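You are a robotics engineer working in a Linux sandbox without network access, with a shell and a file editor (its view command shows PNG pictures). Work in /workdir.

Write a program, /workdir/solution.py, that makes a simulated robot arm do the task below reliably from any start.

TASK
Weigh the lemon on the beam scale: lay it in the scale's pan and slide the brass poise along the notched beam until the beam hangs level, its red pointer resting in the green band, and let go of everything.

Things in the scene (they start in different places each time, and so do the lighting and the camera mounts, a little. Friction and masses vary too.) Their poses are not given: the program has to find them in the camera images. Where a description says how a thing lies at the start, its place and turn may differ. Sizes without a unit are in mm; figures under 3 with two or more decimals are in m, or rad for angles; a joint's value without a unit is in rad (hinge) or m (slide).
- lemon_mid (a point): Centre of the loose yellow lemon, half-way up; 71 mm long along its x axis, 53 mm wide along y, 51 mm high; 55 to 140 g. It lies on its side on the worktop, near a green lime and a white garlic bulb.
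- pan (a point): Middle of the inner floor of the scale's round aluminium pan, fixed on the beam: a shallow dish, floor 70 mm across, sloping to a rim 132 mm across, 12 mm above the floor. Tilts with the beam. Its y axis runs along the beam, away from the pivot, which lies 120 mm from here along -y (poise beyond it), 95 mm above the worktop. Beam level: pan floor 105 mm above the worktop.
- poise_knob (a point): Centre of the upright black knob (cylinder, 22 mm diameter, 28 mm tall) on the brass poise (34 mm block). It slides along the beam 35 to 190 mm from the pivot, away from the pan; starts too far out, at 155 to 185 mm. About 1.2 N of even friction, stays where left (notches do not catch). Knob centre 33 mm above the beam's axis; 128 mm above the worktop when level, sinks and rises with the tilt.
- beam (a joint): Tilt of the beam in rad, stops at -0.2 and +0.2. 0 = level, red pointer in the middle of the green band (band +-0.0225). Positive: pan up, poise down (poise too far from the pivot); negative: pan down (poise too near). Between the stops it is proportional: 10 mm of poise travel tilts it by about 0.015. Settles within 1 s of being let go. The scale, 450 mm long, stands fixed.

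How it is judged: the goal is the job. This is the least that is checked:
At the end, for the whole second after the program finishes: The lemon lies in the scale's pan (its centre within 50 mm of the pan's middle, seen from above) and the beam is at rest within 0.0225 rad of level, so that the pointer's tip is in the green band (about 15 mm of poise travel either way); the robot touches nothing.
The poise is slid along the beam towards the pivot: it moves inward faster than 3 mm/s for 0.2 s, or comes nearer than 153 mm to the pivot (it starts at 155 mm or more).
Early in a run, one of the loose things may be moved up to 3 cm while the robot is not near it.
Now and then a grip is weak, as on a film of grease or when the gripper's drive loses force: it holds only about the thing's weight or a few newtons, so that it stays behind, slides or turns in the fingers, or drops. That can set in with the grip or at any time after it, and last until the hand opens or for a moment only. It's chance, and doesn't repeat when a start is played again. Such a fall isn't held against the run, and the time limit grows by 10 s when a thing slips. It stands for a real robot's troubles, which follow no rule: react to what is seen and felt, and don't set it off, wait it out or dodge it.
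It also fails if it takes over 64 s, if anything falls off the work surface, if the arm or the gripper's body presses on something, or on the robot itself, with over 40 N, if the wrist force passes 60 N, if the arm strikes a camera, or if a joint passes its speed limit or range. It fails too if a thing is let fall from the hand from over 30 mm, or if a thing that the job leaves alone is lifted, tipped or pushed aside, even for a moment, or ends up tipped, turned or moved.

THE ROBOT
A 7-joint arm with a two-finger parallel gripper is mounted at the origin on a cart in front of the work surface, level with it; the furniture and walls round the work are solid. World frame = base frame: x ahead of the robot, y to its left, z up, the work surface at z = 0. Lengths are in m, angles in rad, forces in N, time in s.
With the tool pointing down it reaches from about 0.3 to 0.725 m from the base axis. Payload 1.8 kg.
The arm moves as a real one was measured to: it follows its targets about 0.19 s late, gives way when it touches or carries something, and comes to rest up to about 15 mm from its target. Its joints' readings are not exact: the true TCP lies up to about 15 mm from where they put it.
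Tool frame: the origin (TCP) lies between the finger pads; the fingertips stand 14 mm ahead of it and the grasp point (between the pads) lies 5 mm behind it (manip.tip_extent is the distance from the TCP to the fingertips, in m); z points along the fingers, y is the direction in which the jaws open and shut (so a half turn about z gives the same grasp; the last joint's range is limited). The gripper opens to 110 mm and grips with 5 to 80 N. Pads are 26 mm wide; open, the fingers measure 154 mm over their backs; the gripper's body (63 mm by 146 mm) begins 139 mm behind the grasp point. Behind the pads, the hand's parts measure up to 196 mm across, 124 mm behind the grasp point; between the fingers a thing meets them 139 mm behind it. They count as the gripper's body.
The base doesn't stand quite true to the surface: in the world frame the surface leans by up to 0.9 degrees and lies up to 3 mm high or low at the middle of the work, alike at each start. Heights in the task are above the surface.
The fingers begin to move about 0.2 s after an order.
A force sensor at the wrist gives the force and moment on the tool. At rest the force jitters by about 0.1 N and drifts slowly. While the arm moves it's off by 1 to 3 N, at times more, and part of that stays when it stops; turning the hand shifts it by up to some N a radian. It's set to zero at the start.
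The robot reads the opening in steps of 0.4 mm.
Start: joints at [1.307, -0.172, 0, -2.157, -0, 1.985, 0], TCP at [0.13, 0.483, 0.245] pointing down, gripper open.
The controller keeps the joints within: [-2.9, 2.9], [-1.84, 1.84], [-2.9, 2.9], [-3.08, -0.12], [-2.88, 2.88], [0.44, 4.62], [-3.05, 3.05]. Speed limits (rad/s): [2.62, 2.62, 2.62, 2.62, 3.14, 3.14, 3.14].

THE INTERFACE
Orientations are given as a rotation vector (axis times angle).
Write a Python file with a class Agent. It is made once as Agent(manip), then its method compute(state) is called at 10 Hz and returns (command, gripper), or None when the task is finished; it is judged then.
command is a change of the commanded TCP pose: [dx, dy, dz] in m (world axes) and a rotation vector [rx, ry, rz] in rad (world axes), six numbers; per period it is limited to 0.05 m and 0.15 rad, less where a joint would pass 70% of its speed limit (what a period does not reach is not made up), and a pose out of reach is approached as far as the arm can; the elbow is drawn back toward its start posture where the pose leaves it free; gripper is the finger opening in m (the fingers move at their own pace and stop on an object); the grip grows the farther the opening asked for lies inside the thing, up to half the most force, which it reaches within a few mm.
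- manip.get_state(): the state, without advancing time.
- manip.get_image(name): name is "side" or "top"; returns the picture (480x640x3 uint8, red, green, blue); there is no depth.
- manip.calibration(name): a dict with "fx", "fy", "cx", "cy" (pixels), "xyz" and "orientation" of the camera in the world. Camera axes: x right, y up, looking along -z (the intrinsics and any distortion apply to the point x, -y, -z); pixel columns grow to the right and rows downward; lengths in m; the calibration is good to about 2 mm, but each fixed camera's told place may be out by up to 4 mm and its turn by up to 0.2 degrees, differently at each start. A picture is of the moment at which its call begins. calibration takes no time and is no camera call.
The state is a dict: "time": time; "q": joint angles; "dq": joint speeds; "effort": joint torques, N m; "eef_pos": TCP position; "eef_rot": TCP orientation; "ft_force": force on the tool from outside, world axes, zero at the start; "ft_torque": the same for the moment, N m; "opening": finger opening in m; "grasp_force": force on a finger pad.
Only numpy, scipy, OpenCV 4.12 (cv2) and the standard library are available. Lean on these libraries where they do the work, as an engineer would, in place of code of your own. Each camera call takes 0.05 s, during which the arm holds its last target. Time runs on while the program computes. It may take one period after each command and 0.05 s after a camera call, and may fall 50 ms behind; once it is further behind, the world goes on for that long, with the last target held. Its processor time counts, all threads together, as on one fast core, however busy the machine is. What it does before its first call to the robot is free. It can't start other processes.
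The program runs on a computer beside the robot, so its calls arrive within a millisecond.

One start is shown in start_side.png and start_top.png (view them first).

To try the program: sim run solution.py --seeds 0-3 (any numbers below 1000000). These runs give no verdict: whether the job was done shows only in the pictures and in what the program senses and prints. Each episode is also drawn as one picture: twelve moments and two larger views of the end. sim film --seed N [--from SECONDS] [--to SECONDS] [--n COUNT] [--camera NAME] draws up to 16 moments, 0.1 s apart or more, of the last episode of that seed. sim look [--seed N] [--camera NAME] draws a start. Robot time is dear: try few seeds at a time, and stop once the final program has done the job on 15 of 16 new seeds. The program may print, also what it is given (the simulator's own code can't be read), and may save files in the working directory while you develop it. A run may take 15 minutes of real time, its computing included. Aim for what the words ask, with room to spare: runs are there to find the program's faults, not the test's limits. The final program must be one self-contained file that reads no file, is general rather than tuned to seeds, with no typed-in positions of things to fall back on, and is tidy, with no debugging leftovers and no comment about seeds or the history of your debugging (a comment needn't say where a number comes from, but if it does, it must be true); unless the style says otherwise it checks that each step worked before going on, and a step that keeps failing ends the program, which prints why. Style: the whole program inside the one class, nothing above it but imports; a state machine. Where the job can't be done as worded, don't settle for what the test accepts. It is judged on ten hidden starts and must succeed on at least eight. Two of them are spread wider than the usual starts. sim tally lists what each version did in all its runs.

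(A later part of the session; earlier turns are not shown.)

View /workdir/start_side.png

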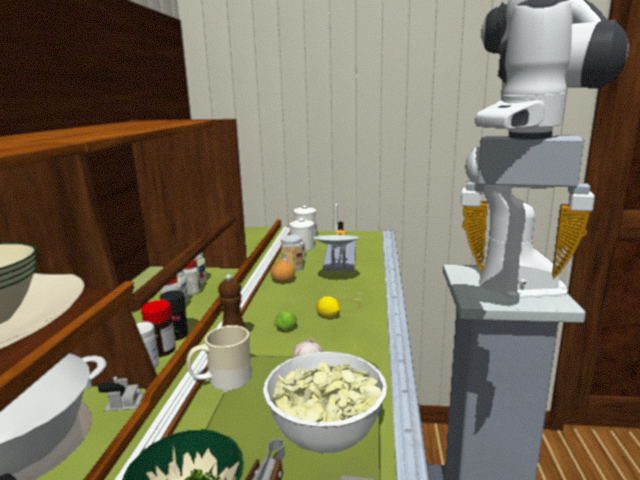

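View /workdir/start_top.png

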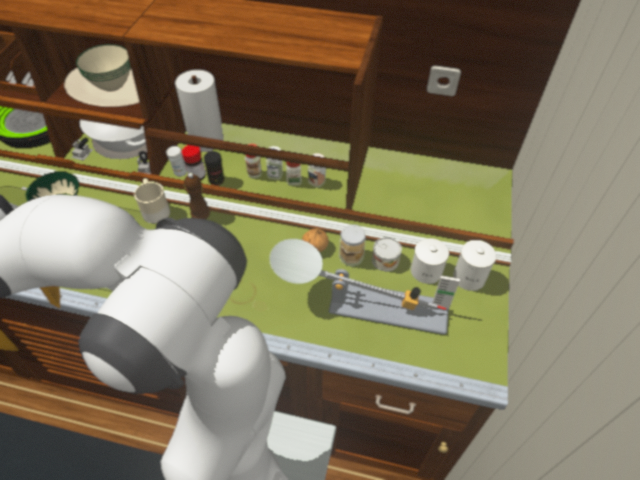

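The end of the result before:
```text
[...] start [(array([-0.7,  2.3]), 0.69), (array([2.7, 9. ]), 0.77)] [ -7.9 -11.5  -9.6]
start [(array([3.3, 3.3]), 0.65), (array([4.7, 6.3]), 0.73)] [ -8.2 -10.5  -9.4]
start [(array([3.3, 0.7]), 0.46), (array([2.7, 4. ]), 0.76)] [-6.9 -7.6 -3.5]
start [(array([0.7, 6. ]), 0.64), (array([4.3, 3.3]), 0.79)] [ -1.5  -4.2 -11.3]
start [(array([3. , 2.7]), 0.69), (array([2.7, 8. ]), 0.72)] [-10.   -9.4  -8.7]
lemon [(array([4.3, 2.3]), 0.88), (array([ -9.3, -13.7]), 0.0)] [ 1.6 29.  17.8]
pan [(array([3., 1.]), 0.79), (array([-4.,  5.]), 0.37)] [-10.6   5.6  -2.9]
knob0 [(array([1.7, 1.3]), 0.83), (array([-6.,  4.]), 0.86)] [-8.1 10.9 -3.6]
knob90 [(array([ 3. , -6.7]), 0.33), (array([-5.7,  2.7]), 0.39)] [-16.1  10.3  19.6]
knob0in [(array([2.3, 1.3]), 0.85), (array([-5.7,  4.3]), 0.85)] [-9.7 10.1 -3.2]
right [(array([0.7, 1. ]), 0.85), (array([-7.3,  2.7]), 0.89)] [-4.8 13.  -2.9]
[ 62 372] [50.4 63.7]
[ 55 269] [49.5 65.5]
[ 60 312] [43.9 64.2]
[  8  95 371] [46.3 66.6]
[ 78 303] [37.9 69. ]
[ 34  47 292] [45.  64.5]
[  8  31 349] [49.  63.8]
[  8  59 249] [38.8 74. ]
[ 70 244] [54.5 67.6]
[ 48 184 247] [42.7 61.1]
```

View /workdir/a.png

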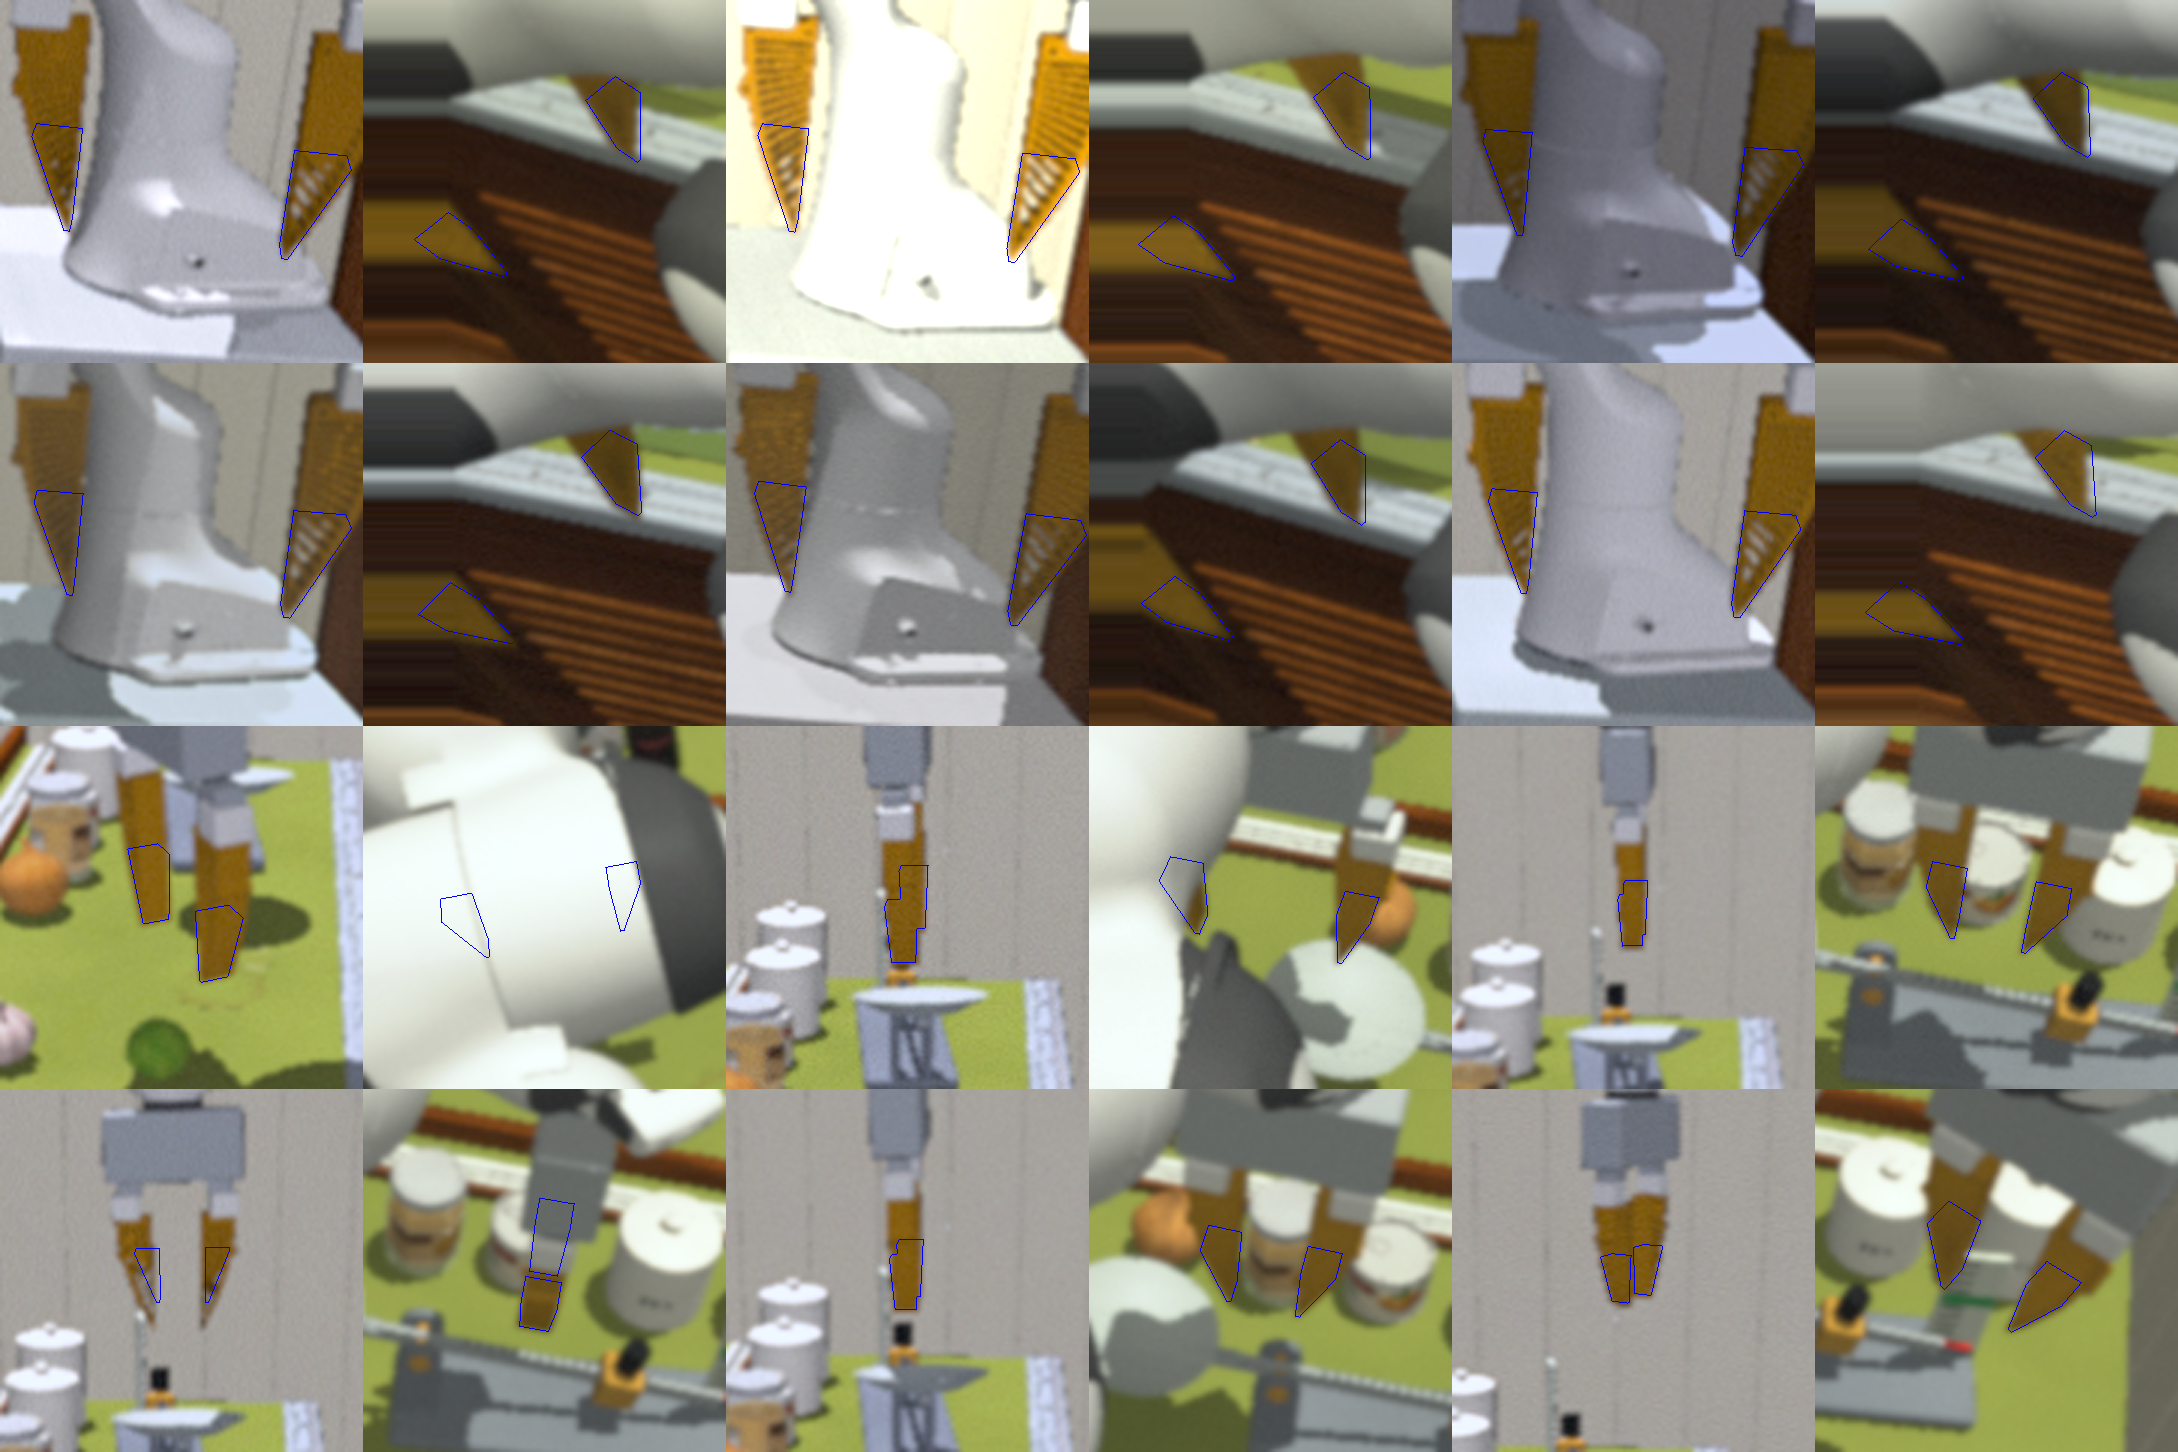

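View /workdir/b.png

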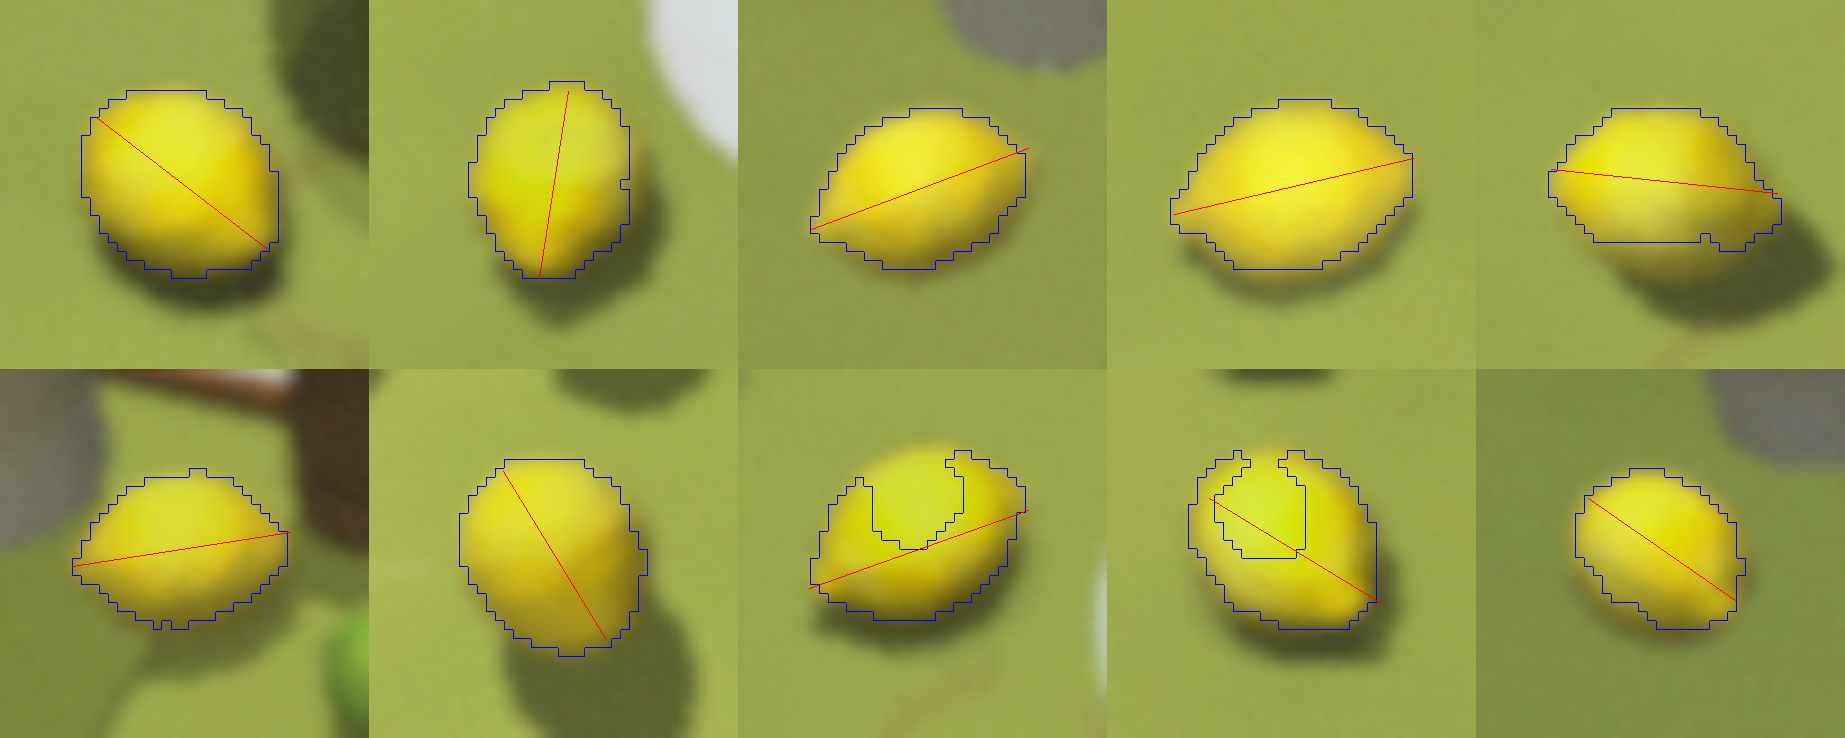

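```bash
cd /workdir; cat > solution.py <<'E'
import itertools

import cv2
import numpy as np
from scipy import ndimage
from scipy.spatial.transform import Rotation


class Agent:
    """Weighs the lemon on the beam scale.

    A state machine: every state is a generator that yields one command per
    period and returns the name of the next state.

        SIGHT_HAND -> SURVEY -> APPROACH -> GRASP -> CARRY -> PLACE -> READ -> DONE
                        ^__________|__________|________|________|______| ^ |
                            lemon moved, missed or lost                 SLIDE

    A state that is entered too often, or cannot go on, leads to FAILED.
    """

    class StepFailed(Exception):
        """A step cannot be done; the message says why."""

    PERIOD = 0.1
    MAX_VISITS = {"SIGHT_HAND": 1, "SURVEY": 5, "APPROACH": 5, "GRASP": 4,
                  "CARRY": 4, "PLACE": 4, "READ": 8, "SLIDE": 5}
    UP = np.array([0.0, 0.0, 1.0])

    # Arm and hand.
    LOOK_POSE = (np.array([-0.14, 0.66, 0.22]), 1.7)  # elbow out of the top camera's way
    TRAVEL_Z = 0.235
    FULL_OPENING = 0.11
    FORK_OPENING = 0.046  # straddles the knob without touching it

    # Lemon.
    LEMON_RADII = np.array([0.0355, 0.0265, 0.0255])

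    # Scale. Points on the beam are (distance from the pivot towards the poise,
    # height over the beam's axis).
    PIVOT_Z = 0.095
    PAN_FLOOR = (-0.12, 0.010)
    PAN_RIM = (-0.12, 0.022)
    PAN_RADIUS = 0.066
    POINTER = (0.263, 0.0)
    BAND_SETBACK = 0.0095  # the green band lies this far behind the pointer
    KNOB_RISE = 0.033
    KNOB_RADIUS = 0.011
    POISE_RANGE = (0.037, 0.188)
    STOP_TILT = 0.2
    TILT_PER_M = 1.5
    LEVEL_TOLERANCE = 0.008

    WORKTOP_RGB = np.array([0.61, 0.66, 0.31])  # pictures are balanced to this

    def __init__(self, manip):
        self.manip = manip
        self.cameras = {name: manip.calibration(name) for name in ("side", "top")}
        self.robot = manip.get_state()
        self.gain = {}

        # Poses as the joints read them: the wanted one, and the one last ordered.
        self.wanted = np.array(self.robot["eef_pos"])
        self.ordered = self.wanted.copy()
        self.rotation = Rotation.from_rotvec(self.robot["eef_rot"])
        self.history = [self.wanted.copy()] * 3
        self.trim = np.zeros(3)
        self.opening = self.FULL_OPENING
        self.hand_error = np.zeros(3)  # seen minus read TCP: radial, tangential, up

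        self.pivot = None
        self.visits = dict.fromkeys(self.MAX_VISITS, 0)
        self.states = {"SIGHT_HAND": self.sight_hand, "SURVEY": self.survey,
                       "APPROACH": self.approach, "GRASP": self.grasp,
                       "CARRY": self.carry, "PLACE": self.place,
                       "READ": self.read, "SLIDE": self.slide}
        self.state = None
        self.enter("SIGHT_HAND")

    # ------------------------------------------------------------ state machine

    def compute(self, state):
        self.robot = state
        while self.state not in ("DONE", "FAILED"):
            try:
                return next(self.steps)
            except StopIteration as finished:
                self.enter(finished.value)
            except self.StepFailed as reason:
                self.fail(reason)
        return None

    def enter(self, name):
        if name == "DONE":
            self.state = name
        elif self.visits[name] == self.MAX_VISITS[name]:
            self.fail(f"{name} has been tried {self.visits[name]} times")
        else:
            self.visits[name] += 1
            self.state, self.steps = name, self.states[name]()

    def fail(self, reason):
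        self.report(f"giving up: {reason}")
        self.state = "FAILED"

    def report(self, text):
        print(f"{self.robot['time']:5.1f} s {self.state}: {text}")

    # ------------------------------------------------------------------- states

    def sight_hand(self):
        """Balance the cameras and measure the hand's error before moving."""
        yield from self.hold(0.1)
        for name in self.cameras:
            self.balance(name)
        if not self.measure_hand_error():
            self.report("fingers not seen by both cameras; going on with the side view")
        return "SURVEY"

    def survey(self):
        """Swing aside, find the scale and the lemon, and plan the grasp."""
        self.opening = self.FULL_OPENING
        position, yaw = self.LOOK_POSE
        if self.pivot is not None:
            yield from self.rise()
            yield from self.swing(position, self.pointing_down(yaw))
        else:
            yield from self.swing(position, self.pointing_down(yaw))
            yield from self.hold(0.4)
            yield from self.insist(self.find_scale, "the scale is not seen")
        yield from self.wait_for_still_scene()
        views = {name: self.picture(name) for name in self.cameras}
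        if self.lemon_in_pan(views):
            return "READ"
        self.find_lemon(views)
        self.side_view = views["side"]
        self.plan_grasp(views)
        return "APPROACH"

    def approach(self):
        """Hover over the lemon and check that it is still where it was seen."""
        self.opening = self.grasp_opening
        yield from self.swing(np.r_[self.lemon[:2], self.TRAVEL_Z], self.grasp_rotation)
        yield from self.move(np.r_[self.lemon[:2], self.hover_z], speed=0.2)
        yield from self.settle()
        if self.lemon_has_moved():
            self.report("the lemon has moved")
            return "SURVEY"
        self.correct_hand_sideways()
        return "GRASP"

    def grasp(self):
        """Feel for the worktop, close on the lemon and lift it a little."""
        x, y = self.lemon[:2]
        yield from self.move([x, y, self.hover_z])
        yield from self.settle()
        touched = yield from self.descend([x, y, self.surface_z + 0.04], speed=0.08, force=5.0)
        if not touched:
            touched = yield from self.descend([x, y, self.surface_z - 0.01], speed=0.03, force=3.0)
        contact = self.tcp()
        if not touched or contact[2] > self.surface_z + 0.035:
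            self.report("the fingers did not come down on the worktop")
            self.opening = self.grasp_opening
            return "SURVEY"
        yield from self.move([x, y, contact[2] + 0.007], duration=0.3)
        yield from self.hold(0.2)
        self.opening = 0.03
        yield from self.wait_for_fingers()
        self.held_width = self.robot["opening"]
        self.held_height = self.tcp()[2] - contact[2] + self.lowest_reach
        if not self.holding():
            self.report("the fingers closed on nothing")
            return (yield from self.let_go())
        return "CARRY"

    def carry(self):
        """Take the lemon over the pan, its long axis along the beam so it cannot roll."""
        pan = self.beam_point(self.PAN_FLOOR, self.STOP_TILT)
        lost = lambda: not self.holding()
        if (yield from self.move(np.r_[self.lemon[:2], self.TRAVEL_Z], speed=0.18, until=lost)):
            self.report("the lemon slipped while being lifted")
            return (yield from self.let_go())
        if (yield from self.swing(np.r_[pan[:2], self.TRAVEL_Z - 0.02], self.placing_rotation(),
                                  speed=0.25, until=lost)):
            self.report("the lemon slipped while being carried")
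            return (yield from self.let_go())
        return "PLACE"

    def place(self):
        """Lower the lemon until the pointer shows that the pan gives way, then open."""
        pan = self.beam_point(self.PAN_FLOOR, self.STOP_TILT)
        lift = self.held_height * self.UP
        yield from self.move(pan + lift + 0.02 * self.UP, until=lambda: not self.holding())
        yield from self.settle()
        lowest = self.beam_point(self.PAN_FLOOR, -0.05) + lift
        gave_way = lambda: (self.measure_tilt() or self.STOP_TILT) < 0.16
        yield from self.descend(lowest, speed=0.025, force=5.0,
                                until=lambda: gave_way() or not self.holding())
        if self.holding() and not gave_way():
            raise self.StepFailed("the pan does not give way under the lemon")
        self.opening = min(self.held_width + 0.03, self.FULL_OPENING)
        yield from self.wait_for_fingers()
        yield from self.move(np.r_[self.tcp()[:2], self.TRAVEL_Z - 0.01], speed=0.15)
        return "READ"

    def read(self):
        """Hover clear over the poise and read the beam."""
        self.opening = self.FORK_OPENING
        knob = self.beam_point((self.poise, self.KNOB_RISE), 0.0)
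        hover = knob + 0.07 * self.UP
        rotation = self.pointing_down(self.beam_yaw + np.pi / 2)
        if np.linalg.norm((self.tcp() - hover)[:2]) > 0.05:
            yield from self.swing(np.r_[hover[:2], self.TRAVEL_Z - 0.01], rotation)
        yield from self.move(hover, rotation)
        yield from self.settle()
        self.tilt = yield from self.resting_tilt()
        if not self.lemon_in_pan({name: self.picture(name) for name in self.cameras}):
            self.report("the lemon is not in the pan")
            return "SURVEY"
        yield from self.insist(self.find_poise, "the poise is not seen")
        self.report(f"tilt {self.tilt:+.4f} rad, poise at {self.poise * 1000:.0f} mm")
        if abs(self.tilt) < self.LEVEL_TOLERANCE and self.visits["SLIDE"]:
            return "DONE"
        return "SLIDE"

    def slide(self):
        """Straddle the knob and push it, with one pad, as far as the tilt calls for."""
        yield from self.insist(self.measure_hand_error, "the fingers are not seen over the poise")
        goal = np.clip(self.poise - self.tilt / self.TILT_PER_M, *self.POISE_RANGE)
        play = (self.FORK_OPENING / 2 - self.KNOB_RADIUS) * np.sign(goal - self.poise)
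        depth = (self.manip.tip_extent - 0.004) * self.UP  # tips 4 mm under the knob's middle
        start = self.beam_point((self.poise, self.KNOB_RISE), self.tilt) + depth
        end = self.beam_point((goal, self.KNOB_RISE), 0.0) + depth

        yield from self.move(start + 0.035 * self.UP)
        yield from self.settle()
        if (yield from self.descend(start, speed=0.05, force=4.0)):
            self.report("the fingers came down on the poise")
        else:
            yield from self.settle()
            rest = np.array(self.robot["ft_force"])
            jammed = lambda: np.linalg.norm(self.robot["ft_force"] - rest) > 12.0
            if (yield from self.move(end + play * self.along, speed=0.05, until=jammed)):
                self.report("the poise does not slide")
            yield from self.settle()
            yield from self.move(self.tcp() - 0.7 * play * self.along, duration=0.4)
            yield from self.hold(0.2)
            self.poise = goal
        yield from self.move(self.tcp() + 0.05 * self.UP, speed=0.15)
        return "READ"

    def let_go(self):
        self.opening = self.grasp_opening
        yield from self.wait_for_fingers()
        yield from self.rise()
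        return "SURVEY"

    def insist(self, attempt, complaint):
        for _ in range(5):
            if attempt():
                return
            yield from self.hold(0.2)
        raise self.StepFailed(complaint)

    # ------------------------------------------------------------------- motion

    @staticmethod
    def pointing_down(yaw):
        return Rotation.from_euler("xz", [np.pi, yaw])

    @staticmethod
    def azimuth(point):
        return np.arctan2(point[1], point[0])

    @staticmethod
    def wrap(angle, period):
        return (angle + period / 2) % period - period / 2

    def error_at(self, point):
        return Rotation.from_euler("z", self.azimuth(point)).apply(self.hand_error)

    def tcp(self):
        """Where the TCP is in the cameras' frame."""
        return self.robot["eef_pos"] + self.error_at(self.robot["eef_pos"])

    def command(self, wanted, rotation, trim_gain=0.0):
        """One period's command. The trim takes out what friction leaves of the error."""
        lagging = self.history[0] - self.robot["eef_pos"]
        self.trim = np.clip(self.trim + trim_gain * lagging, -0.02, 0.02)
        self.history = self.history[1:] + [wanted]
        change = np.r_[wanted + self.trim - self.ordered,
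                       (rotation * self.rotation.inv()).as_rotvec()]
        self.wanted, self.ordered, self.rotation = wanted, wanted + self.trim, rotation
        return change, self.opening

    def hold(self, seconds):
        for _ in range(round(seconds / self.PERIOD)):
            yield self.command(self.wanted, self.rotation)

    def settle(self, tolerance=0.0015, seconds=1.5):
        yield from self.hold(0.2)
        for _ in range(round(seconds / self.PERIOD)):
            if np.linalg.norm(self.wanted - self.robot["eef_pos"]) < tolerance:
                return
            yield self.command(self.wanted, self.rotation, trim_gain=0.3)

    def follow(self, path, rotation, duration, until, trim_gain, eased=True):
        """Run along path(0..1). Returns whether `until` stopped the move."""
        first = self.rotation
        turn = ((first if rotation is None else rotation) * first.inv()).as_rotvec()
        count = int(np.ceil(max(duration, np.linalg.norm(turn) / 0.85) / self.PERIOD))
        for step in range(1, count + 1):
            if until and until():
                return True
            share = step / count
            share = share * share * (3 - 2 * share) if eased else share
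            yield self.command(path(share), Rotation.from_rotvec(share * turn) * first, trim_gain)
        return False

    def move(self, target, rotation=None, speed=0.12, duration=0.3, until=None, eased=True):
        """A straight move to a point in the cameras' frame."""
        first, last = self.wanted, target - self.error_at(target)
        duration = max(duration, np.linalg.norm(last - first) / speed)
        return (yield from self.follow(lambda share: first + share * (last - first), rotation,
                                       duration, until, 0.2 if speed < 0.1 else 0.0, eased))

    def swing(self, target, rotation, speed=0.33, until=None):
        """A move round the base, which keeps the hand away from the robot."""
        first, last = (np.array([np.hypot(*p[:2]), self.azimuth(p), p[2]])
                       for p in (self.wanted, target - self.error_at(target)))

        def path(share):
            radius, angle, z = first + share * (last - first)
            return np.array([radius * np.cos(angle), radius * np.sin(angle), z])

        self.trim = np.zeros(3)
        length = np.linalg.norm((last - first) * [1, (first[0] + last[0]) / 2, 1])
        return (yield from self.follow(path, rotation, max(0.8, length / speed), until, 0.0))

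    def rise(self):
        here = self.tcp()
        if here[2] < self.TRAVEL_Z - 0.02:
            yield from self.move(np.r_[here[:2], self.TRAVEL_Z], speed=0.2)

    def descend(self, target, speed, force, until=None):
        """Go down at an even speed; stay where something stops it, and return whether it did."""
        rest = self.robot["ft_force"][2]
        stop = lambda: self.robot["ft_force"][2] - rest > force or bool(until and until())
        stopped = yield from self.move(target, speed=speed, until=stop, eased=False)
        if stopped:
            self.wanted = np.r_[self.wanted[:2], self.robot["eef_pos"][2]]
            self.history = [self.wanted] * 3
        return stopped

    def wait_for_fingers(self):
        yield from self.hold(0.4)
        for _ in range(15):
            before = self.robot["opening"]
            yield from self.hold(0.1)
            if abs(self.robot["opening"] - before) < 0.0005:
                return

    def holding(self):
        return self.robot["opening"] > 0.038

    # ------------------------------------------------------------------ cameras

    def project(self, name, points):
        camera = self.cameras[name]
        local = (points - camera["xyz"]) @ Rotation.from_rotvec(camera["orientation"]).as_matrix()
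        return (local[..., :2] / local[..., 2:] * [-camera["fx"], camera["fy"]]
                + [camera["cx"], camera["cy"]])

    def ray(self, name, pixels):
        camera = self.cameras[name]
        flat = (pixels - np.array([camera["cx"], camera["cy"]])) / [camera["fx"], -camera["fy"]]
        local = np.concatenate([flat, -np.ones_like(flat[..., :1])], axis=-1)
        return Rotation.from_rotvec(camera["orientation"]).apply(local)

    def at_height(self, pixels, z):
        """The points at height z that the top camera sees at these pixels."""
        origin, ray = self.cameras["top"]["xyz"], self.ray("top", pixels)
        return origin + ray * (z - origin[2]) / ray[..., 2:]

    def triangulate(self, pixels):
        rows, sides = [], []
        for name, pixel in pixels.items():
            ray = self.ray(name, pixel)
            rows.append(np.eye(3) - np.outer(ray, ray) / (ray @ ray))
            sides.append(rows[-1] @ self.cameras[name]["xyz"])
        return np.linalg.lstsq(np.vstack(rows), np.concatenate(sides), rcond=None)[0]

    def balance(self, name):
        """Set the colour gains from the worktop in front of the robot."""
        patch = np.mgrid[0.35:0.6:30j, -0.3:0.2:40j, 0:0:1j].reshape(3, -1).T
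        columns, rows = self.project(name, patch).astype(int).T
        colours = self.manip.get_image(name)[rows, columns].astype(float)
        green = colours[colours[:, 2] < 0.7 * colours[:, 1]]
        if len(green) < 100:
            raise self.StepFailed(f"the {name} camera does not show the worktop")
        self.gain[name] = (self.WORKTOP_RGB / np.median(green, axis=0)).astype(np.float32)

    def picture(self, name):
        return self.manip.get_image(name) * self.gain[name]

    @staticmethod
    def hsv(image):
        return cv2.split(cv2.cvtColor(image, cv2.COLOR_RGB2HSV))

    @staticmethod
    def redness(image):
        red, green, blue = cv2.split(image)
        return red - green - np.abs(green - blue)

    @staticmethod
    def greenness(image):
        red, green, blue = cv2.split(image)
        return green - red - 0.3 * np.abs(green - blue)

    @staticmethod
    def blackness(image):
        red, green, blue = cv2.split(image)
        brightest = np.maximum(np.maximum(red, green), blue)
        return 0.55 - 2 * brightest + np.minimum(np.minimum(red, green), blue)

    def yellow(self, image):
        hue, saturation, _ = self.hsv(image)
        lit = (hue < 68) & (image[..., 0] - image[..., 2] > 0.44)
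        shaded = (hue < 58) & (saturation > 0.62)
        mask = ((hue > 43) & (lit | shaded)).astype(np.uint8)
        return cv2.morphologyEx(mask, cv2.MORPH_OPEN, np.ones((3, 3), np.uint8))

    @staticmethod
    def spot(score, near, reach, floor):
        """Centroid of the strongest spot within `reach` pixels of the pixel(s) `near`."""
        near = np.atleast_2d(near)
        corner = np.maximum(near.min(axis=0) - reach - 12, 0).astype(int)
        end = (near.max(axis=0) + reach + 13).astype(int)
        window = score[corner[1]:end[1], corner[0]:end[0]]
        if window.size == 0:
            return None
        window = cv2.GaussianBlur(window, (0, 0), 0.7)
        allowed = np.zeros(window.shape, np.uint8)
        for pixel in near - corner:
            cv2.circle(allowed, tuple(np.round(pixel).astype(int)), reach, 1, -1)
        _, peak, _, (column, row) = cv2.minMaxLoc(window, allowed)
        if peak < floor:
            return None
        weight = np.maximum(window - 0.45 * peak, 0)
        labels = ndimage.label(weight)[0]
        return np.array(ndimage.center_of_mass(weight, labels, labels[row, column]))[::-1] + corner

    # -------------------------------------------------------------------- hand

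    def finger_shift(self, name):
        """How many pixels the fingers are seen away from where the joints put them."""
        zoom, size = 3, 121
        position = self.robot["eef_pos"]
        rotation = Rotation.from_rotvec(self.robot["eef_rot"])
        centre = self.project(name, position).round()
        camera = self.cameras[name]
        reach = int(0.025 * camera["fx"] / np.linalg.norm(position - camera["xyz"]))

        def silhouette(length):
            drawing = np.zeros((size * zoom, size * zoom), np.uint8)
            for side in (-1, 1):
                corners = [[edge * (0.0105 + 0.04 * back),
                            side * (self.robot["opening"] / 2 + depth),
                            self.manip.tip_extent - back]
                           for edge in (-1, 1) for back in (0, length)
                           for depth in (0, 0.003 + 0.41 * back)]
                pixels = self.project(name, position + rotation.apply(corners))
                pixels = np.round(((pixels - centre + size / 2) * zoom - 0.5) * 16)
                cv2.fillConvexPoly(drawing, cv2.convexHull(pixels.astype(np.int32)), 1, shift=4)
            return drawing

        tips = silhouette(0.055)
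        surround = cv2.dilate(tips, np.ones((6 * zoom + 1,) * 2, np.uint8)) > silhouette(0.081)
        hue, saturation, _ = self.hsv(self.picture(name))
        amber = ((hue > 29) & (hue < 50) & (saturation > 0.5)).astype(np.float32)
        amber = cv2.morphologyEx(amber, cv2.MORPH_CLOSE, np.ones((5, 1), np.uint8))
        amber = cv2.copyMakeBorder(amber, 1, 1, 1, 1, cv2.BORDER_CONSTANT, value=0)
        window = cv2.getRectSubPix(amber, (size + 2 * reach,) * 2, tuple(centre + 1))
        match = cv2.matchTemplate(cv2.resize(window, None, fx=zoom, fy=zoom),
                                  tips.astype(np.float32) - surround, cv2.TM_CCORR)
        _, best, _, place = cv2.minMaxLoc(match)
        at_limit = min(place) == 0 or max(place) == len(match) - 1
        return None if at_limit or best < 0.35 * tips.sum() else np.array(place) / zoom - reach

    def set_hand_error(self, seen):
        read = self.robot["eef_pos"]
        self.hand_error = Rotation.from_euler("z", -self.azimuth(read)).apply(seen - read)

    def measure_hand_error(self):
        shifts = {name: self.finger_shift(name) for name in self.cameras}
        if any(shift is None for shift in shifts.values()):
            return False
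        self.set_hand_error(self.triangulate(
            {name: self.project(name, self.robot["eef_pos"]) + shift
             for name, shift in shifts.items()}))
        return True

    def correct_hand_sideways(self):
        """Over the lemon the arm blocks the top camera; the side one still gives left and right."""
        shift = self.finger_shift("side")
        if shift is not None:
            camera = self.cameras["side"]
            seen = self.project("side", self.robot["eef_pos"]) + shift
            columns = (seen - self.project("side", self.tcp()))[0]
            right = Rotation.from_rotvec(camera["orientation"]).apply([1, 0, 0])
            metres = columns * np.linalg.norm(self.tcp() - camera["xyz"]) / camera["fx"]
            self.set_hand_error(self.tcp() + metres * right)

    # ------------------------------------------------------------------- scale

    @staticmethod
    def tilted(point, tilt):
        """A point on the beam as (level distance from the pivot, height over it)."""
        out, rise = point
        return out * np.cos(tilt) + rise * np.sin(tilt), rise * np.cos(tilt) - out * np.sin(tilt)

    def beam_point(self, point, tilt):
        out, rise = self.tilted(point, tilt)
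        return self.pivot + np.multiply.outer(out, self.along) + np.multiply.outer(rise, self.UP)

    def find_scale(self):
        """Locate the empty scale, whose beam lies on its stop."""
        top, side = self.picture("top"), self.picture("side")
        marks = self.find_pointer_and_band(top)
        if marks is None:
            return False
        pointer, band = marks
        pan_out, pan_rise = self.tilted(self.PAN_RIM, self.STOP_TILT)
        tip_out, tip_rise = self.tilted(self.POINTER, self.STOP_TILT)

        _, saturation, value = self.hsv(top)
        grey = cv2.morphologyEx(((saturation < 0.27) & (value > 0.35)).astype(np.uint8),
                                cv2.MORPH_OPEN,
                                cv2.getStructuringElement(cv2.MORPH_ELLIPSE, (35, 35)))
        _, _, stats, centres = cv2.connectedComponentsWithStats(grey)
        tip = self.at_height(pointer, self.PIVOT_Z + tip_rise)
        for area, pan in zip(stats[1:, cv2.CC_STAT_AREA], centres[1:]):
            span = np.linalg.norm((self.at_height(pan, self.PIVOT_Z + pan_rise) - tip)[:2])
            if not 1300 < area < 3000 or abs(span - (tip_out - pan_out)) > 0.02:
                continue
            self.set_beam(pan, pointer, 0.0)
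            path = self.beam_point((np.linspace(0.15, 0.19, 9), self.KNOB_RISE), self.STOP_TILT)
            pixels = {name: self.spot(self.blackness(image), self.project(name, path), 6, 0.05)
                      for name, image in (("top", top), ("side", side))}
            if any(pixel is None for pixel in pixels.values()):
                continue
            # Both cameras see the knob, so it ties the scale to the frame the hand is seen in.
            knob = self.triangulate(pixels)
            self.poise = self.distance_out(knob, self.STOP_TILT)
            model = self.beam_point((self.poise, self.KNOB_RISE), self.STOP_TILT)
            self.set_beam(pan, pointer, knob[2] - model[2])
            across = np.cross(self.UP, self.along)
            self.pivot += across * ((knob - self.pivot) @ across)
            # The pointer's start and the band each tell where the level pointer is seen.
            level = self.beam_point(self.POINTER, 0.0) + self.BAND_SETBACK * across
            expected = self.project("top", np.array([self.beam_point(self.POINTER, self.STOP_TILT),
                                                     level]))
            self.pointer_shift = np.mean([pointer, band] - expected, axis=0)
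            return True
        self.pivot = None
        return False

    def find_pointer_and_band(self, top):
        """The red spot that has a green band right above it."""
        red, green = self.redness(top), self.greenness(top)
        smooth = cv2.GaussianBlur(red, (0, 0), 1.0)
        peaks = (smooth == cv2.dilate(smooth, np.ones((15, 15), np.uint8))) & (smooth > 0.05)
        low = self.PIVOT_Z + self.tilted(self.POINTER, self.STOP_TILT)[1]
        pairs = []
        for peak in np.argwhere(peaks)[:, ::-1]:
            pointer = self.spot(red, peak, 2, 0.05)
            if pointer is not None:
                above = np.r_[self.at_height(pointer, low)[:2], self.PIVOT_Z]
                band = self.spot(green, self.project("top", above), 7, 0.04)
                if band is not None:
                    pairs.append((smooth[peak[1], peak[0]], pointer, band))
        return max(pairs, key=lambda pair: pair[0])[1:] if pairs else None

    def set_beam(self, pan_pixel, pointer_pixel, surface_z):
        pan_out, pan_rise = self.tilted(self.PAN_RIM, self.STOP_TILT)
        tip_rise = self.tilted(self.POINTER, self.STOP_TILT)[1]
        pan = self.at_height(pan_pixel, surface_z + self.PIVOT_Z + pan_rise)
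        tip = self.at_height(pointer_pixel, surface_z + self.PIVOT_Z + tip_rise)
        self.surface_z = surface_z
        self.beam_yaw = self.azimuth(tip - pan)
        self.along = np.array([np.cos(self.beam_yaw), np.sin(self.beam_yaw), 0.0])
        self.pivot = pan - pan_out * self.along - pan_rise * self.UP

    def distance_out(self, knob, tilt):
        return ((knob - self.pivot) @ self.along - self.KNOB_RISE * np.sin(tilt)) / np.cos(tilt)

    def find_poise(self):
        outs = np.arange(0.03, 0.2, 0.0005)
        path = self.project("top", self.beam_point((outs, self.KNOB_RISE), self.tilt))
        pixel = self.spot(self.blackness(self.picture("top")), path[::8], 3, 0.05)
        if pixel is not None:
            self.poise = outs[np.argmin(np.linalg.norm(path - pixel, axis=1))]
        return pixel is not None

    def measure_tilt(self):
        """The beam's tilt from the red pointer, or None where that is hidden."""
        tilts = np.arange(-0.22, 0.22, 0.0005)
        arc = self.project("top", self.beam_point(self.POINTER, tilts)) + self.pointer_shift
        pixel = self.spot(self.redness(self.picture("top")), arc[::40], 3, 0.04)
        if pixel is None:
            return None
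        # Measured across the pointer, so that shade along its length does not matter.
        ends = self.project("top", self.beam_point((self.POINTER[0] + 0.01, 0.0), tilts))
        lengthwise, offset = ends + self.pointer_shift - arc, pixel - arc
        return tilts[np.argmin(np.abs(lengthwise[:, 0] * offset[:, 1]
                                      - lengthwise[:, 1] * offset[:, 0]))]

    def resting_tilt(self):
        readings = []
        for _ in range(25):
            tilt = self.measure_tilt()
            readings += [] if tilt is None else [tilt]
            if len(readings) >= 4 and np.ptp(readings[-4:]) < 0.004:
                return np.mean(readings[-4:])
            yield from self.hold(0.1)
        raise self.StepFailed("the pointer is hidden or does not come to rest")

    # ------------------------------------------------------------------- lemon

    def lemon_outline(self, name, image, near=None):
        """Pixels of the largest yellow blob, optionally of those close to a point."""
        contours = cv2.findContours(self.yellow(image), cv2.RETR_EXTERNAL, cv2.CHAIN_APPROX_NONE)[0]
        if near is not None:
            expected = self.project(name, near)
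            contours = [c for c in contours if np.linalg.norm(c.mean(axis=0) - expected) < 25]
        if not contours:
            return np.zeros((0, 2))
        mask = np.zeros(image.shape[:2], np.uint8)
        cv2.fillConvexPoly(mask, cv2.convexHull(max(contours, key=cv2.contourArea)), 1)
        return cv2.findNonZero(mask)[:, 0].astype(float)

    def wait_for_still_scene(self):
        """Watch the worktop until nothing on it has moved for a while."""
        patch = np.array([[x, y, 0.0] for x in (0.33, 0.66) for y in (-0.05, 0.58)])
        region = np.zeros((480, 640), np.uint8)
        cv2.fillConvexPoly(region, cv2.convexHull(self.project("top", patch).astype(np.int32)), 1)
        needed = 2.0 if self.visits["SURVEY"] == 1 else 0.4
        before, began = None, self.robot["time"]
        while True:
            now, image = self.robot["time"], cv2.blur(self.picture("top"), (3, 3))
            if before is None or np.sum((cv2.absdiff(image, before) > 0.15).any(2) & region) > 25:
                before, since = image, now
            if now - since >= needed or now - began > 4.0:
                return
            yield from self.hold(0.2)

    def find_lemon(self, views):
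        """The lemon's centre and the heading of its long axis."""
        pixels = self.lemon_outline("top", views["top"])
        if len(pixels) < 170:
            raise self.StepFailed("the lemon is not seen on the worktop")
        height = self.LEMON_RADII[2]
        shadow = self.at_height(pixels, self.surface_z + height)
        self.lemon = shadow.mean(axis=0)
        # A slanting view stretches the outline away from the camera; take that out.
        sight = self.lemon - self.cameras["top"]["xyz"]
        stretch = sight[:2] / sight[2] * height / 2
        axes = np.linalg.eigh(np.cov(shadow[:, :2].T) - np.outer(stretch, stretch))[1]
        self.lemon_yaw = self.azimuth(axes[:, 1])

        side = self.lemon_outline("side", views["side"], self.lemon)
        camera = self.cameras["side"]
        sight = self.lemon - camera["xyz"]
        half_width = self.lemon_width(self.azimuth(sight) + np.pi / 2) / 2
        whole = np.pi * half_width * height * (camera["fx"] / np.linalg.norm(sight)) ** 2
        if len(side) > 0.85 * whole:
            self.lemon = self.triangulate({"top": pixels.mean(axis=0), "side": side.mean(axis=0)})

    def lemon_width(self, heading):
        angle = heading - self.lemon_yaw
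        return 2 * np.hypot(self.LEMON_RADII[0] * np.cos(angle), self.LEMON_RADII[1] * np.sin(angle))

    def lemon_has_moved(self):
        before, now = (self.lemon_outline("side", image, self.lemon)
                       for image in (self.side_view, self.picture("side")))
        if min(len(before), len(now)) < 40:
            return max(len(before), len(now)) > 150
        return np.linalg.norm(before.mean(axis=0) - now.mean(axis=0)) > 4

    def lemon_in_pan(self, views):
        """Judged from the side, where the arm never hides the pan."""
        centre = self.beam_point((self.PAN_FLOOR[0], self.PAN_FLOOR[1] + self.LEMON_RADII[2]), 0.1)
        pixels = self.lemon_outline("side", views["side"], centre)
        if len(pixels) < 120:
            return False
        columns, rows = np.abs(pixels.mean(axis=0) - self.project("side", centre))
        return columns < 18 and rows < 16

    # ---------------------------------------------------------- grasp planning

    def clearance_maps(self, views, grid):
        """Signed distances to what stands round the lemon, carved out from both views.

        The first map holds what stands straight up from the worktop, the second also
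        what may overhang its foot, as a bowl does.
        """
        cell = grid[0, 0, 1, 2] - grid[0, 0, 0, 2]
        filled = np.ones(grid.shape[:3], bool)
        for name, image in views.items():
            hue, saturation, _ = self.hsv(cv2.GaussianBlur(image, (0, 0), 0.7))
            lime = (hue > 73) & (saturation > 0.56)
            free = (hue > 53) & (hue < 92) & (saturation > 0.35) & ~lime
            lemon = np.zeros_like(free)
            columns, rows = self.lemon_outline(name, image, self.lemon).astype(int).T
            lemon[rows, columns] = True
            things = ndimage.binary_opening(~(free | ndimage.binary_dilation(lemon, iterations=2)))
            pixels = self.project(name, grid)
            filled &= ndimage.map_coordinates(things, [pixels[..., 1], pixels[..., 0]],
                                              order=0, mode="nearest")
        upright = np.logical_and.accumulate(filled, axis=2)
        leaning = filled.copy()
        for layer in range(1, grid.shape[2]):
            below = leaning[..., layer - 1]
            leaning[..., layer] &= ndimage.binary_dilation(below) if layer < 6 else below
        pan = self.beam_point(self.PAN_RIM, self.STOP_TILT)
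        under_pan = ((np.linalg.norm(grid[..., :2] - pan[:2], axis=-1) < self.PAN_RADIUS)
                     & (grid[..., 2] < pan[2] + 0.015))
        maps = []
        for solid in (upright, leaning):
            solid = np.logical_or.accumulate((solid | under_pan)[..., ::-1], axis=2)[..., ::-1]
            maps.append(cell * (ndimage.distance_transform_edt(~solid)
                                - ndimage.distance_transform_edt(solid) - 0.5))
        return maps

    def hand_points(self, opening):
        """Points on the fingers, their mounts and the gripper's body, in the tool frame."""
        # Per slice: distance behind the fingertips, half width, reach beyond the pad.
        slices = [(back, 0.0105 + 0.04 * back, 0.003 + 0.41 * min(back, 0.081))
                  for back in np.arange(0.0, 0.12, 0.015)] + [(0.12, 0.016, 0.043)]
        points = [[edge * half, side * (opening / 2 + share * reach), back]
                  for back, half, reach in slices
                  for edge in (-1, 0, 1) for side in (-1, 1) for share in (0, 0.5, 1)]
        points += [[x, y, 0.158] for x in (-0.032, 0, 0.032) for y in np.linspace(-0.073, 0.073, 7)]
        return np.array(points) * [1, 1, -1] + [0, 0, self.manip.tip_extent]

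    def plan_grasp(self, views):
        """Choose the hand's turn, lean and opening: clear of all else, and across the lemon."""
        cell = 0.006
        corner = np.r_[self.lemon[:2] - 0.15, self.surface_z + 0.018]
        grid = corner + cell * np.moveaxis(np.indices((51, 51, 30)), 0, -1)
        upright, leaning = self.clearance_maps(views, grid)

        bearing = self.azimuth(self.lemon)
        yaws = bearing + np.radians(np.arange(-90, 90, 7.5))
        options = np.array(list(itertools.product(yaws, (0, -0.2, 0.2, -0.35, 0.35),
                                                  (0.008, 0.012, 0.017, 0.023))))
        yaw, lean, gap = options.T
        width = self.lemon_width(yaw + np.pi / 2)
        opening = np.minimum(width + 2 * gap, self.FULL_OPENING)
        rotations = Rotation.from_euler("xyz", np.c_[np.full_like(yaw, np.pi), lean, yaw])
        shut, wide = self.hand_points(0.0), self.hand_points(1.0)
        points = shut + opening[:, None, None] * (wide - shut)
        points = points @ rotations.inv().as_matrix() + np.r_[self.lemon[:2], self.surface_z + 0.016]
        cells = np.moveaxis((points - corner) / cell, -1, 0)
        sure, likely = (ndimage.map_coordinates(distances, cells, order=1, mode="nearest").min(axis=1)
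                        for distances in (upright, leaning))
        room = np.minimum((opening - width) / 2, sure)
        score = (room + 0.4 * np.minimum(likely, 0.02) + 0.15 * np.minimum(sure, 0.04)
                 - 0.35 * (width - 2 * self.LEMON_RADII[1]) - 0.015 * np.abs(lean))
        best = np.argmax(score)
        self.grasp_yaw, self.grasp_opening = yaw[best], opening[best]
        self.grasp_rotation = rotations[best]
        self.lowest_reach = self.manip.tip_extent + 0.0105 * abs(np.sin(lean[best]))
        self.hover_z = self.surface_z + 0.11
        self.report(f"lemon at {self.lemon[:2].round(3)}, {room[best] * 1000:.0f} mm of room")

    def placing_rotation(self):
        """The grasp's rotation, turned about the vertical to lay the lemon along the beam."""
        squared_up = self.held_width < 2 * self.LEMON_RADII[1] + 0.002
        heading = self.grasp_yaw if squared_up else self.lemon_yaw
        yaw = self.wrap(self.grasp_yaw + self.beam_yaw - heading - 0.2, np.pi) + 0.2
        return Rotation.from_euler("z", yaw - self.grasp_yaw) * self.grasp_rotation
E
cat > off.py <<'E'
import pickle,glob,cv2,numpy as np,time,sys
from solution import Agent
np.set_printoptions(precision=3,suppress=True,linewidth=200)
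class M:
    tip_extent=.014
    def calibration(s,n):return s.c[n]
    def get_state(s):return s.e['st']
    def get_image(s,n):return s.e[n]
for f in sorted(glob.glob('d/look*'))+glob.glob('d/probe*'):
    m=M();m.c,l,tr=pickle.load(open(f,'rb'));m.e=l[0];a=Agent(m)
    for n in m.c:a.balance(n)
    print(f,a.measure_hand_error(),a.hand_error*1000)
    m.e=l[2 if 'probe' in f else -1];t=time.process_time()
    ok=a.find_scale();t1=time.process_time()
    tl=[]
    for e in l[1:5]: m.e=e;tl.append(a.measure_tilt())
    m.e=l[2 if 'probe' in f else -1]
    a.tilt=.2;p=a.poise;a.find_poise()
    print('  scale',ok,a.pivot,'z %.4f yaw %.3f poise %.4f %.4f'%(a.surface_z,a.beam_yaw,p,a.poise),a.pointer_shift,np.array(tl,float))
    v={n:a.picture(n) for n in m.c};t2=time.process_time();a.find_lemon(v);a.plan_grasp(v)
    print('  ',a.lemon_in_pan(v),a.lemon,'lz-sz %.4f'%(a.lemon[2]-a.surface_z),'lyaw %.2f gyaw %.2f'%(a.wrap(a.lemon_yaw,np.pi),a.grasp_yaw),a.grasp_rotation.apply([0,0,1]),'open %.3f'%a.grasp_opening,'cpu %.2f %.2f'%(t1-t,time.process_time()-t2))
E
python3 off.py
```

```text
d/look_2603318.pkl False [0. 0. 0.]
  scale True [0.506 0.032 0.096] z 0.0012 yaw -1.622 poise 0.1633 0.1630 [-0.756 -1.172] [0.196 0.195 0.196 0.196]
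  0.0 s SIGHT_HAND: lemon at [0.433 0.213], 21 mm of room
   False [0.433 0.213 0.024] lz-sz 0.0225 lyaw 1.07 gyaw -0.98 [ 0.11  -0.165 -0.98 ] open 0.110 cpu 0.04 0.11
d/look_2603850.pkl True [-14.006   4.319 -10.464]
  scale True [0.494 0.057 0.086] z -0.0090 yaw -1.681 poise 0.1688 0.1730 [-0.918 -0.695] [0.201 0.201 0.201 0.201]
  0.0 s SIGHT_HAND: lemon at [0.511 0.29 ], 23 mm of room
   False [0.511 0.29  0.019] lz-sz 0.0284 lyaw 0.23 gyaw 1.04 [-0.101 -0.171 -0.98 ] open 0.109 cpu 0.05 0.11
d/look_2623597.pkl True [-16.979   5.908  -9.585]
  scale True [ 0.486 -0.103  0.101] z 0.0060 yaw -1.505 poise 0.1572 0.1560 [-1.053 -0.395] [0.191 0.191 0.191 0.191]
  0.0 s SIGHT_HAND: lemon at [0.524 0.479], 23 mm of room
   False [0.524 0.479 0.031] lz-sz 0.0255 lyaw -0.80 gyaw -0.44 [-0. -0. -1.] open 0.102 cpu 0.06 0.13
d/look_2743941.pkl True [-13.024   4.844 -11.852]
  scale True [ 0.455 -0.028  0.09 ] z -0.0048 yaw -1.655 poise 0.1682 0.1700 [-0.776 -1.269] [0.2 0.2 0.2 0.2]
  0.0 s SIGHT_HAND: lemon at [0.409 0.248], 23 mm of room
   False [0.409 0.248 0.022] lz-sz 0.0268 lyaw -1.12 gyaw -0.50 [-0. -0. -1.] open 0.106 cpu 0.04 0.10
d/look_2778796.pkl True [ -5.137   1.452 -13.521]
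  scale True [ 0.495 -0.086  0.086] z -0.0095 yaw -1.677 poise 0.1719 0.1750 [ 0.654 -1.882] [0.202 0.202 0.202 0.202]
  0.0 s SIGHT_HAND: lemon at [0.5  0.21], 23 mm of room
   False [0.5   0.21  0.018] lz-sz 0.0278 lyaw 1.56 gyaw 1.58 [ 0.  0. -1.] open 0.099 cpu 0.06 0.10
d/look_2781611.pkl True [ -8.818   6.092 -10.455]
  scale True [ 0.447 -0.052  0.094] z -0.0006 yaw -1.584 poise 0.1839 0.1840 [-0.55  -2.238] [0.201 0.202 0.202 0.202]
  0.0 s SIGHT_HAND: lemon at [0.608 0.407], 8 mm of room
   False [0.608 0.407 0.025] lz-sz 0.0252 lyaw -1.12 gyaw 0.33 [ 0.188  0.064 -0.98 ] open 0.110 cpu 0.05 0.10
d/look_2845818.pkl True [-11.324   4.02   -8.907]
  scale True [ 0.435 -0.01   0.092] z -0.0034 yaw -1.680 poise 0.1554 0.1575 [-2.871  1.144] [0.192 0.192 0.192 0.192]
  0.0 s SIGHT_HAND: lemon at [0.416 0.289], 23 mm of room
   False [0.416 0.289 0.02 ] lz-sz 0.0237 lyaw 0.92 gyaw 0.74 [ 0. -0. -1.] open 0.100 cpu 0.05 0.10
d/look_2868292.pkl True [-12.089   4.425  -8.168]
  scale True [ 0.409 -0.077  0.096] z 0.0010 yaw -1.600 poise 0.1545 0.1545 [-1.789 -0.597] [0.191 0.191 0.191 0.191]
  0.0 s SIGHT_HAND: lemon at [0.501 0.201], 23 mm of room
   False [0.501 0.201 0.023] lz-sz 0.0221 lyaw -0.73 gyaw -1.06 [-0. -0. -1.] open 0.101 cpu 0.04 0.10
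d/look_2878322.pkl True [-15.005   5.357  -5.008]
  scale True [ 0.427 -0.05   0.098] z 0.0034 yaw -1.463 poise 0.1806 0.1795 [-1.521 -0.867] [0.202 0.202 0.202 0.202]
  0.0 s SIGHT_HAND: lemon at [0.483 0.298], 23 mm of room
   False [0.483 0.298 0.027] lz-sz 0.0233 lyaw 0.95 gyaw 0.55 [ 0. -0. -1.] open 0.102 cpu 0.05 0.10
d/look_2904617.pkl True [-0.071 -0.448 -9.099]
  scale True [ 0.44  -0.144  0.085] z -0.0099 yaw -1.470 poise 0.1771 0.1785 [ 0.268 -2.285] [0.201 0.201 0.201 0.201]
  0.0 s SIGHT_HAND: lemon at [0.553 0.509], 21 mm of room
   False [0.553 0.509 0.016] lz-sz 0.0255 lyaw 1.25 gyaw -0.70 [ 0.152 -0.127 -0.98 ] open 0.110 cpu 0.04 0.10
d/probe_215171.pkl True [-8.146  6.37  -7.322]
  scale True [ 0.453 -0.125  0.097] z 0.0017 yaw -1.411 poise 0.1643 0.1640 [-0.661  0.012] [0.195 0.195 0.195 0.195]
  0.0 s SIGHT_HAND: lemon at [0.553 0.476], 23 mm of room
   False [0.553 0.476 0.027] lz-sz 0.0255 lyaw -0.73 gyaw -0.07 [-0. -0. -1.] open 0.106 cpu 0.04 0.10
```

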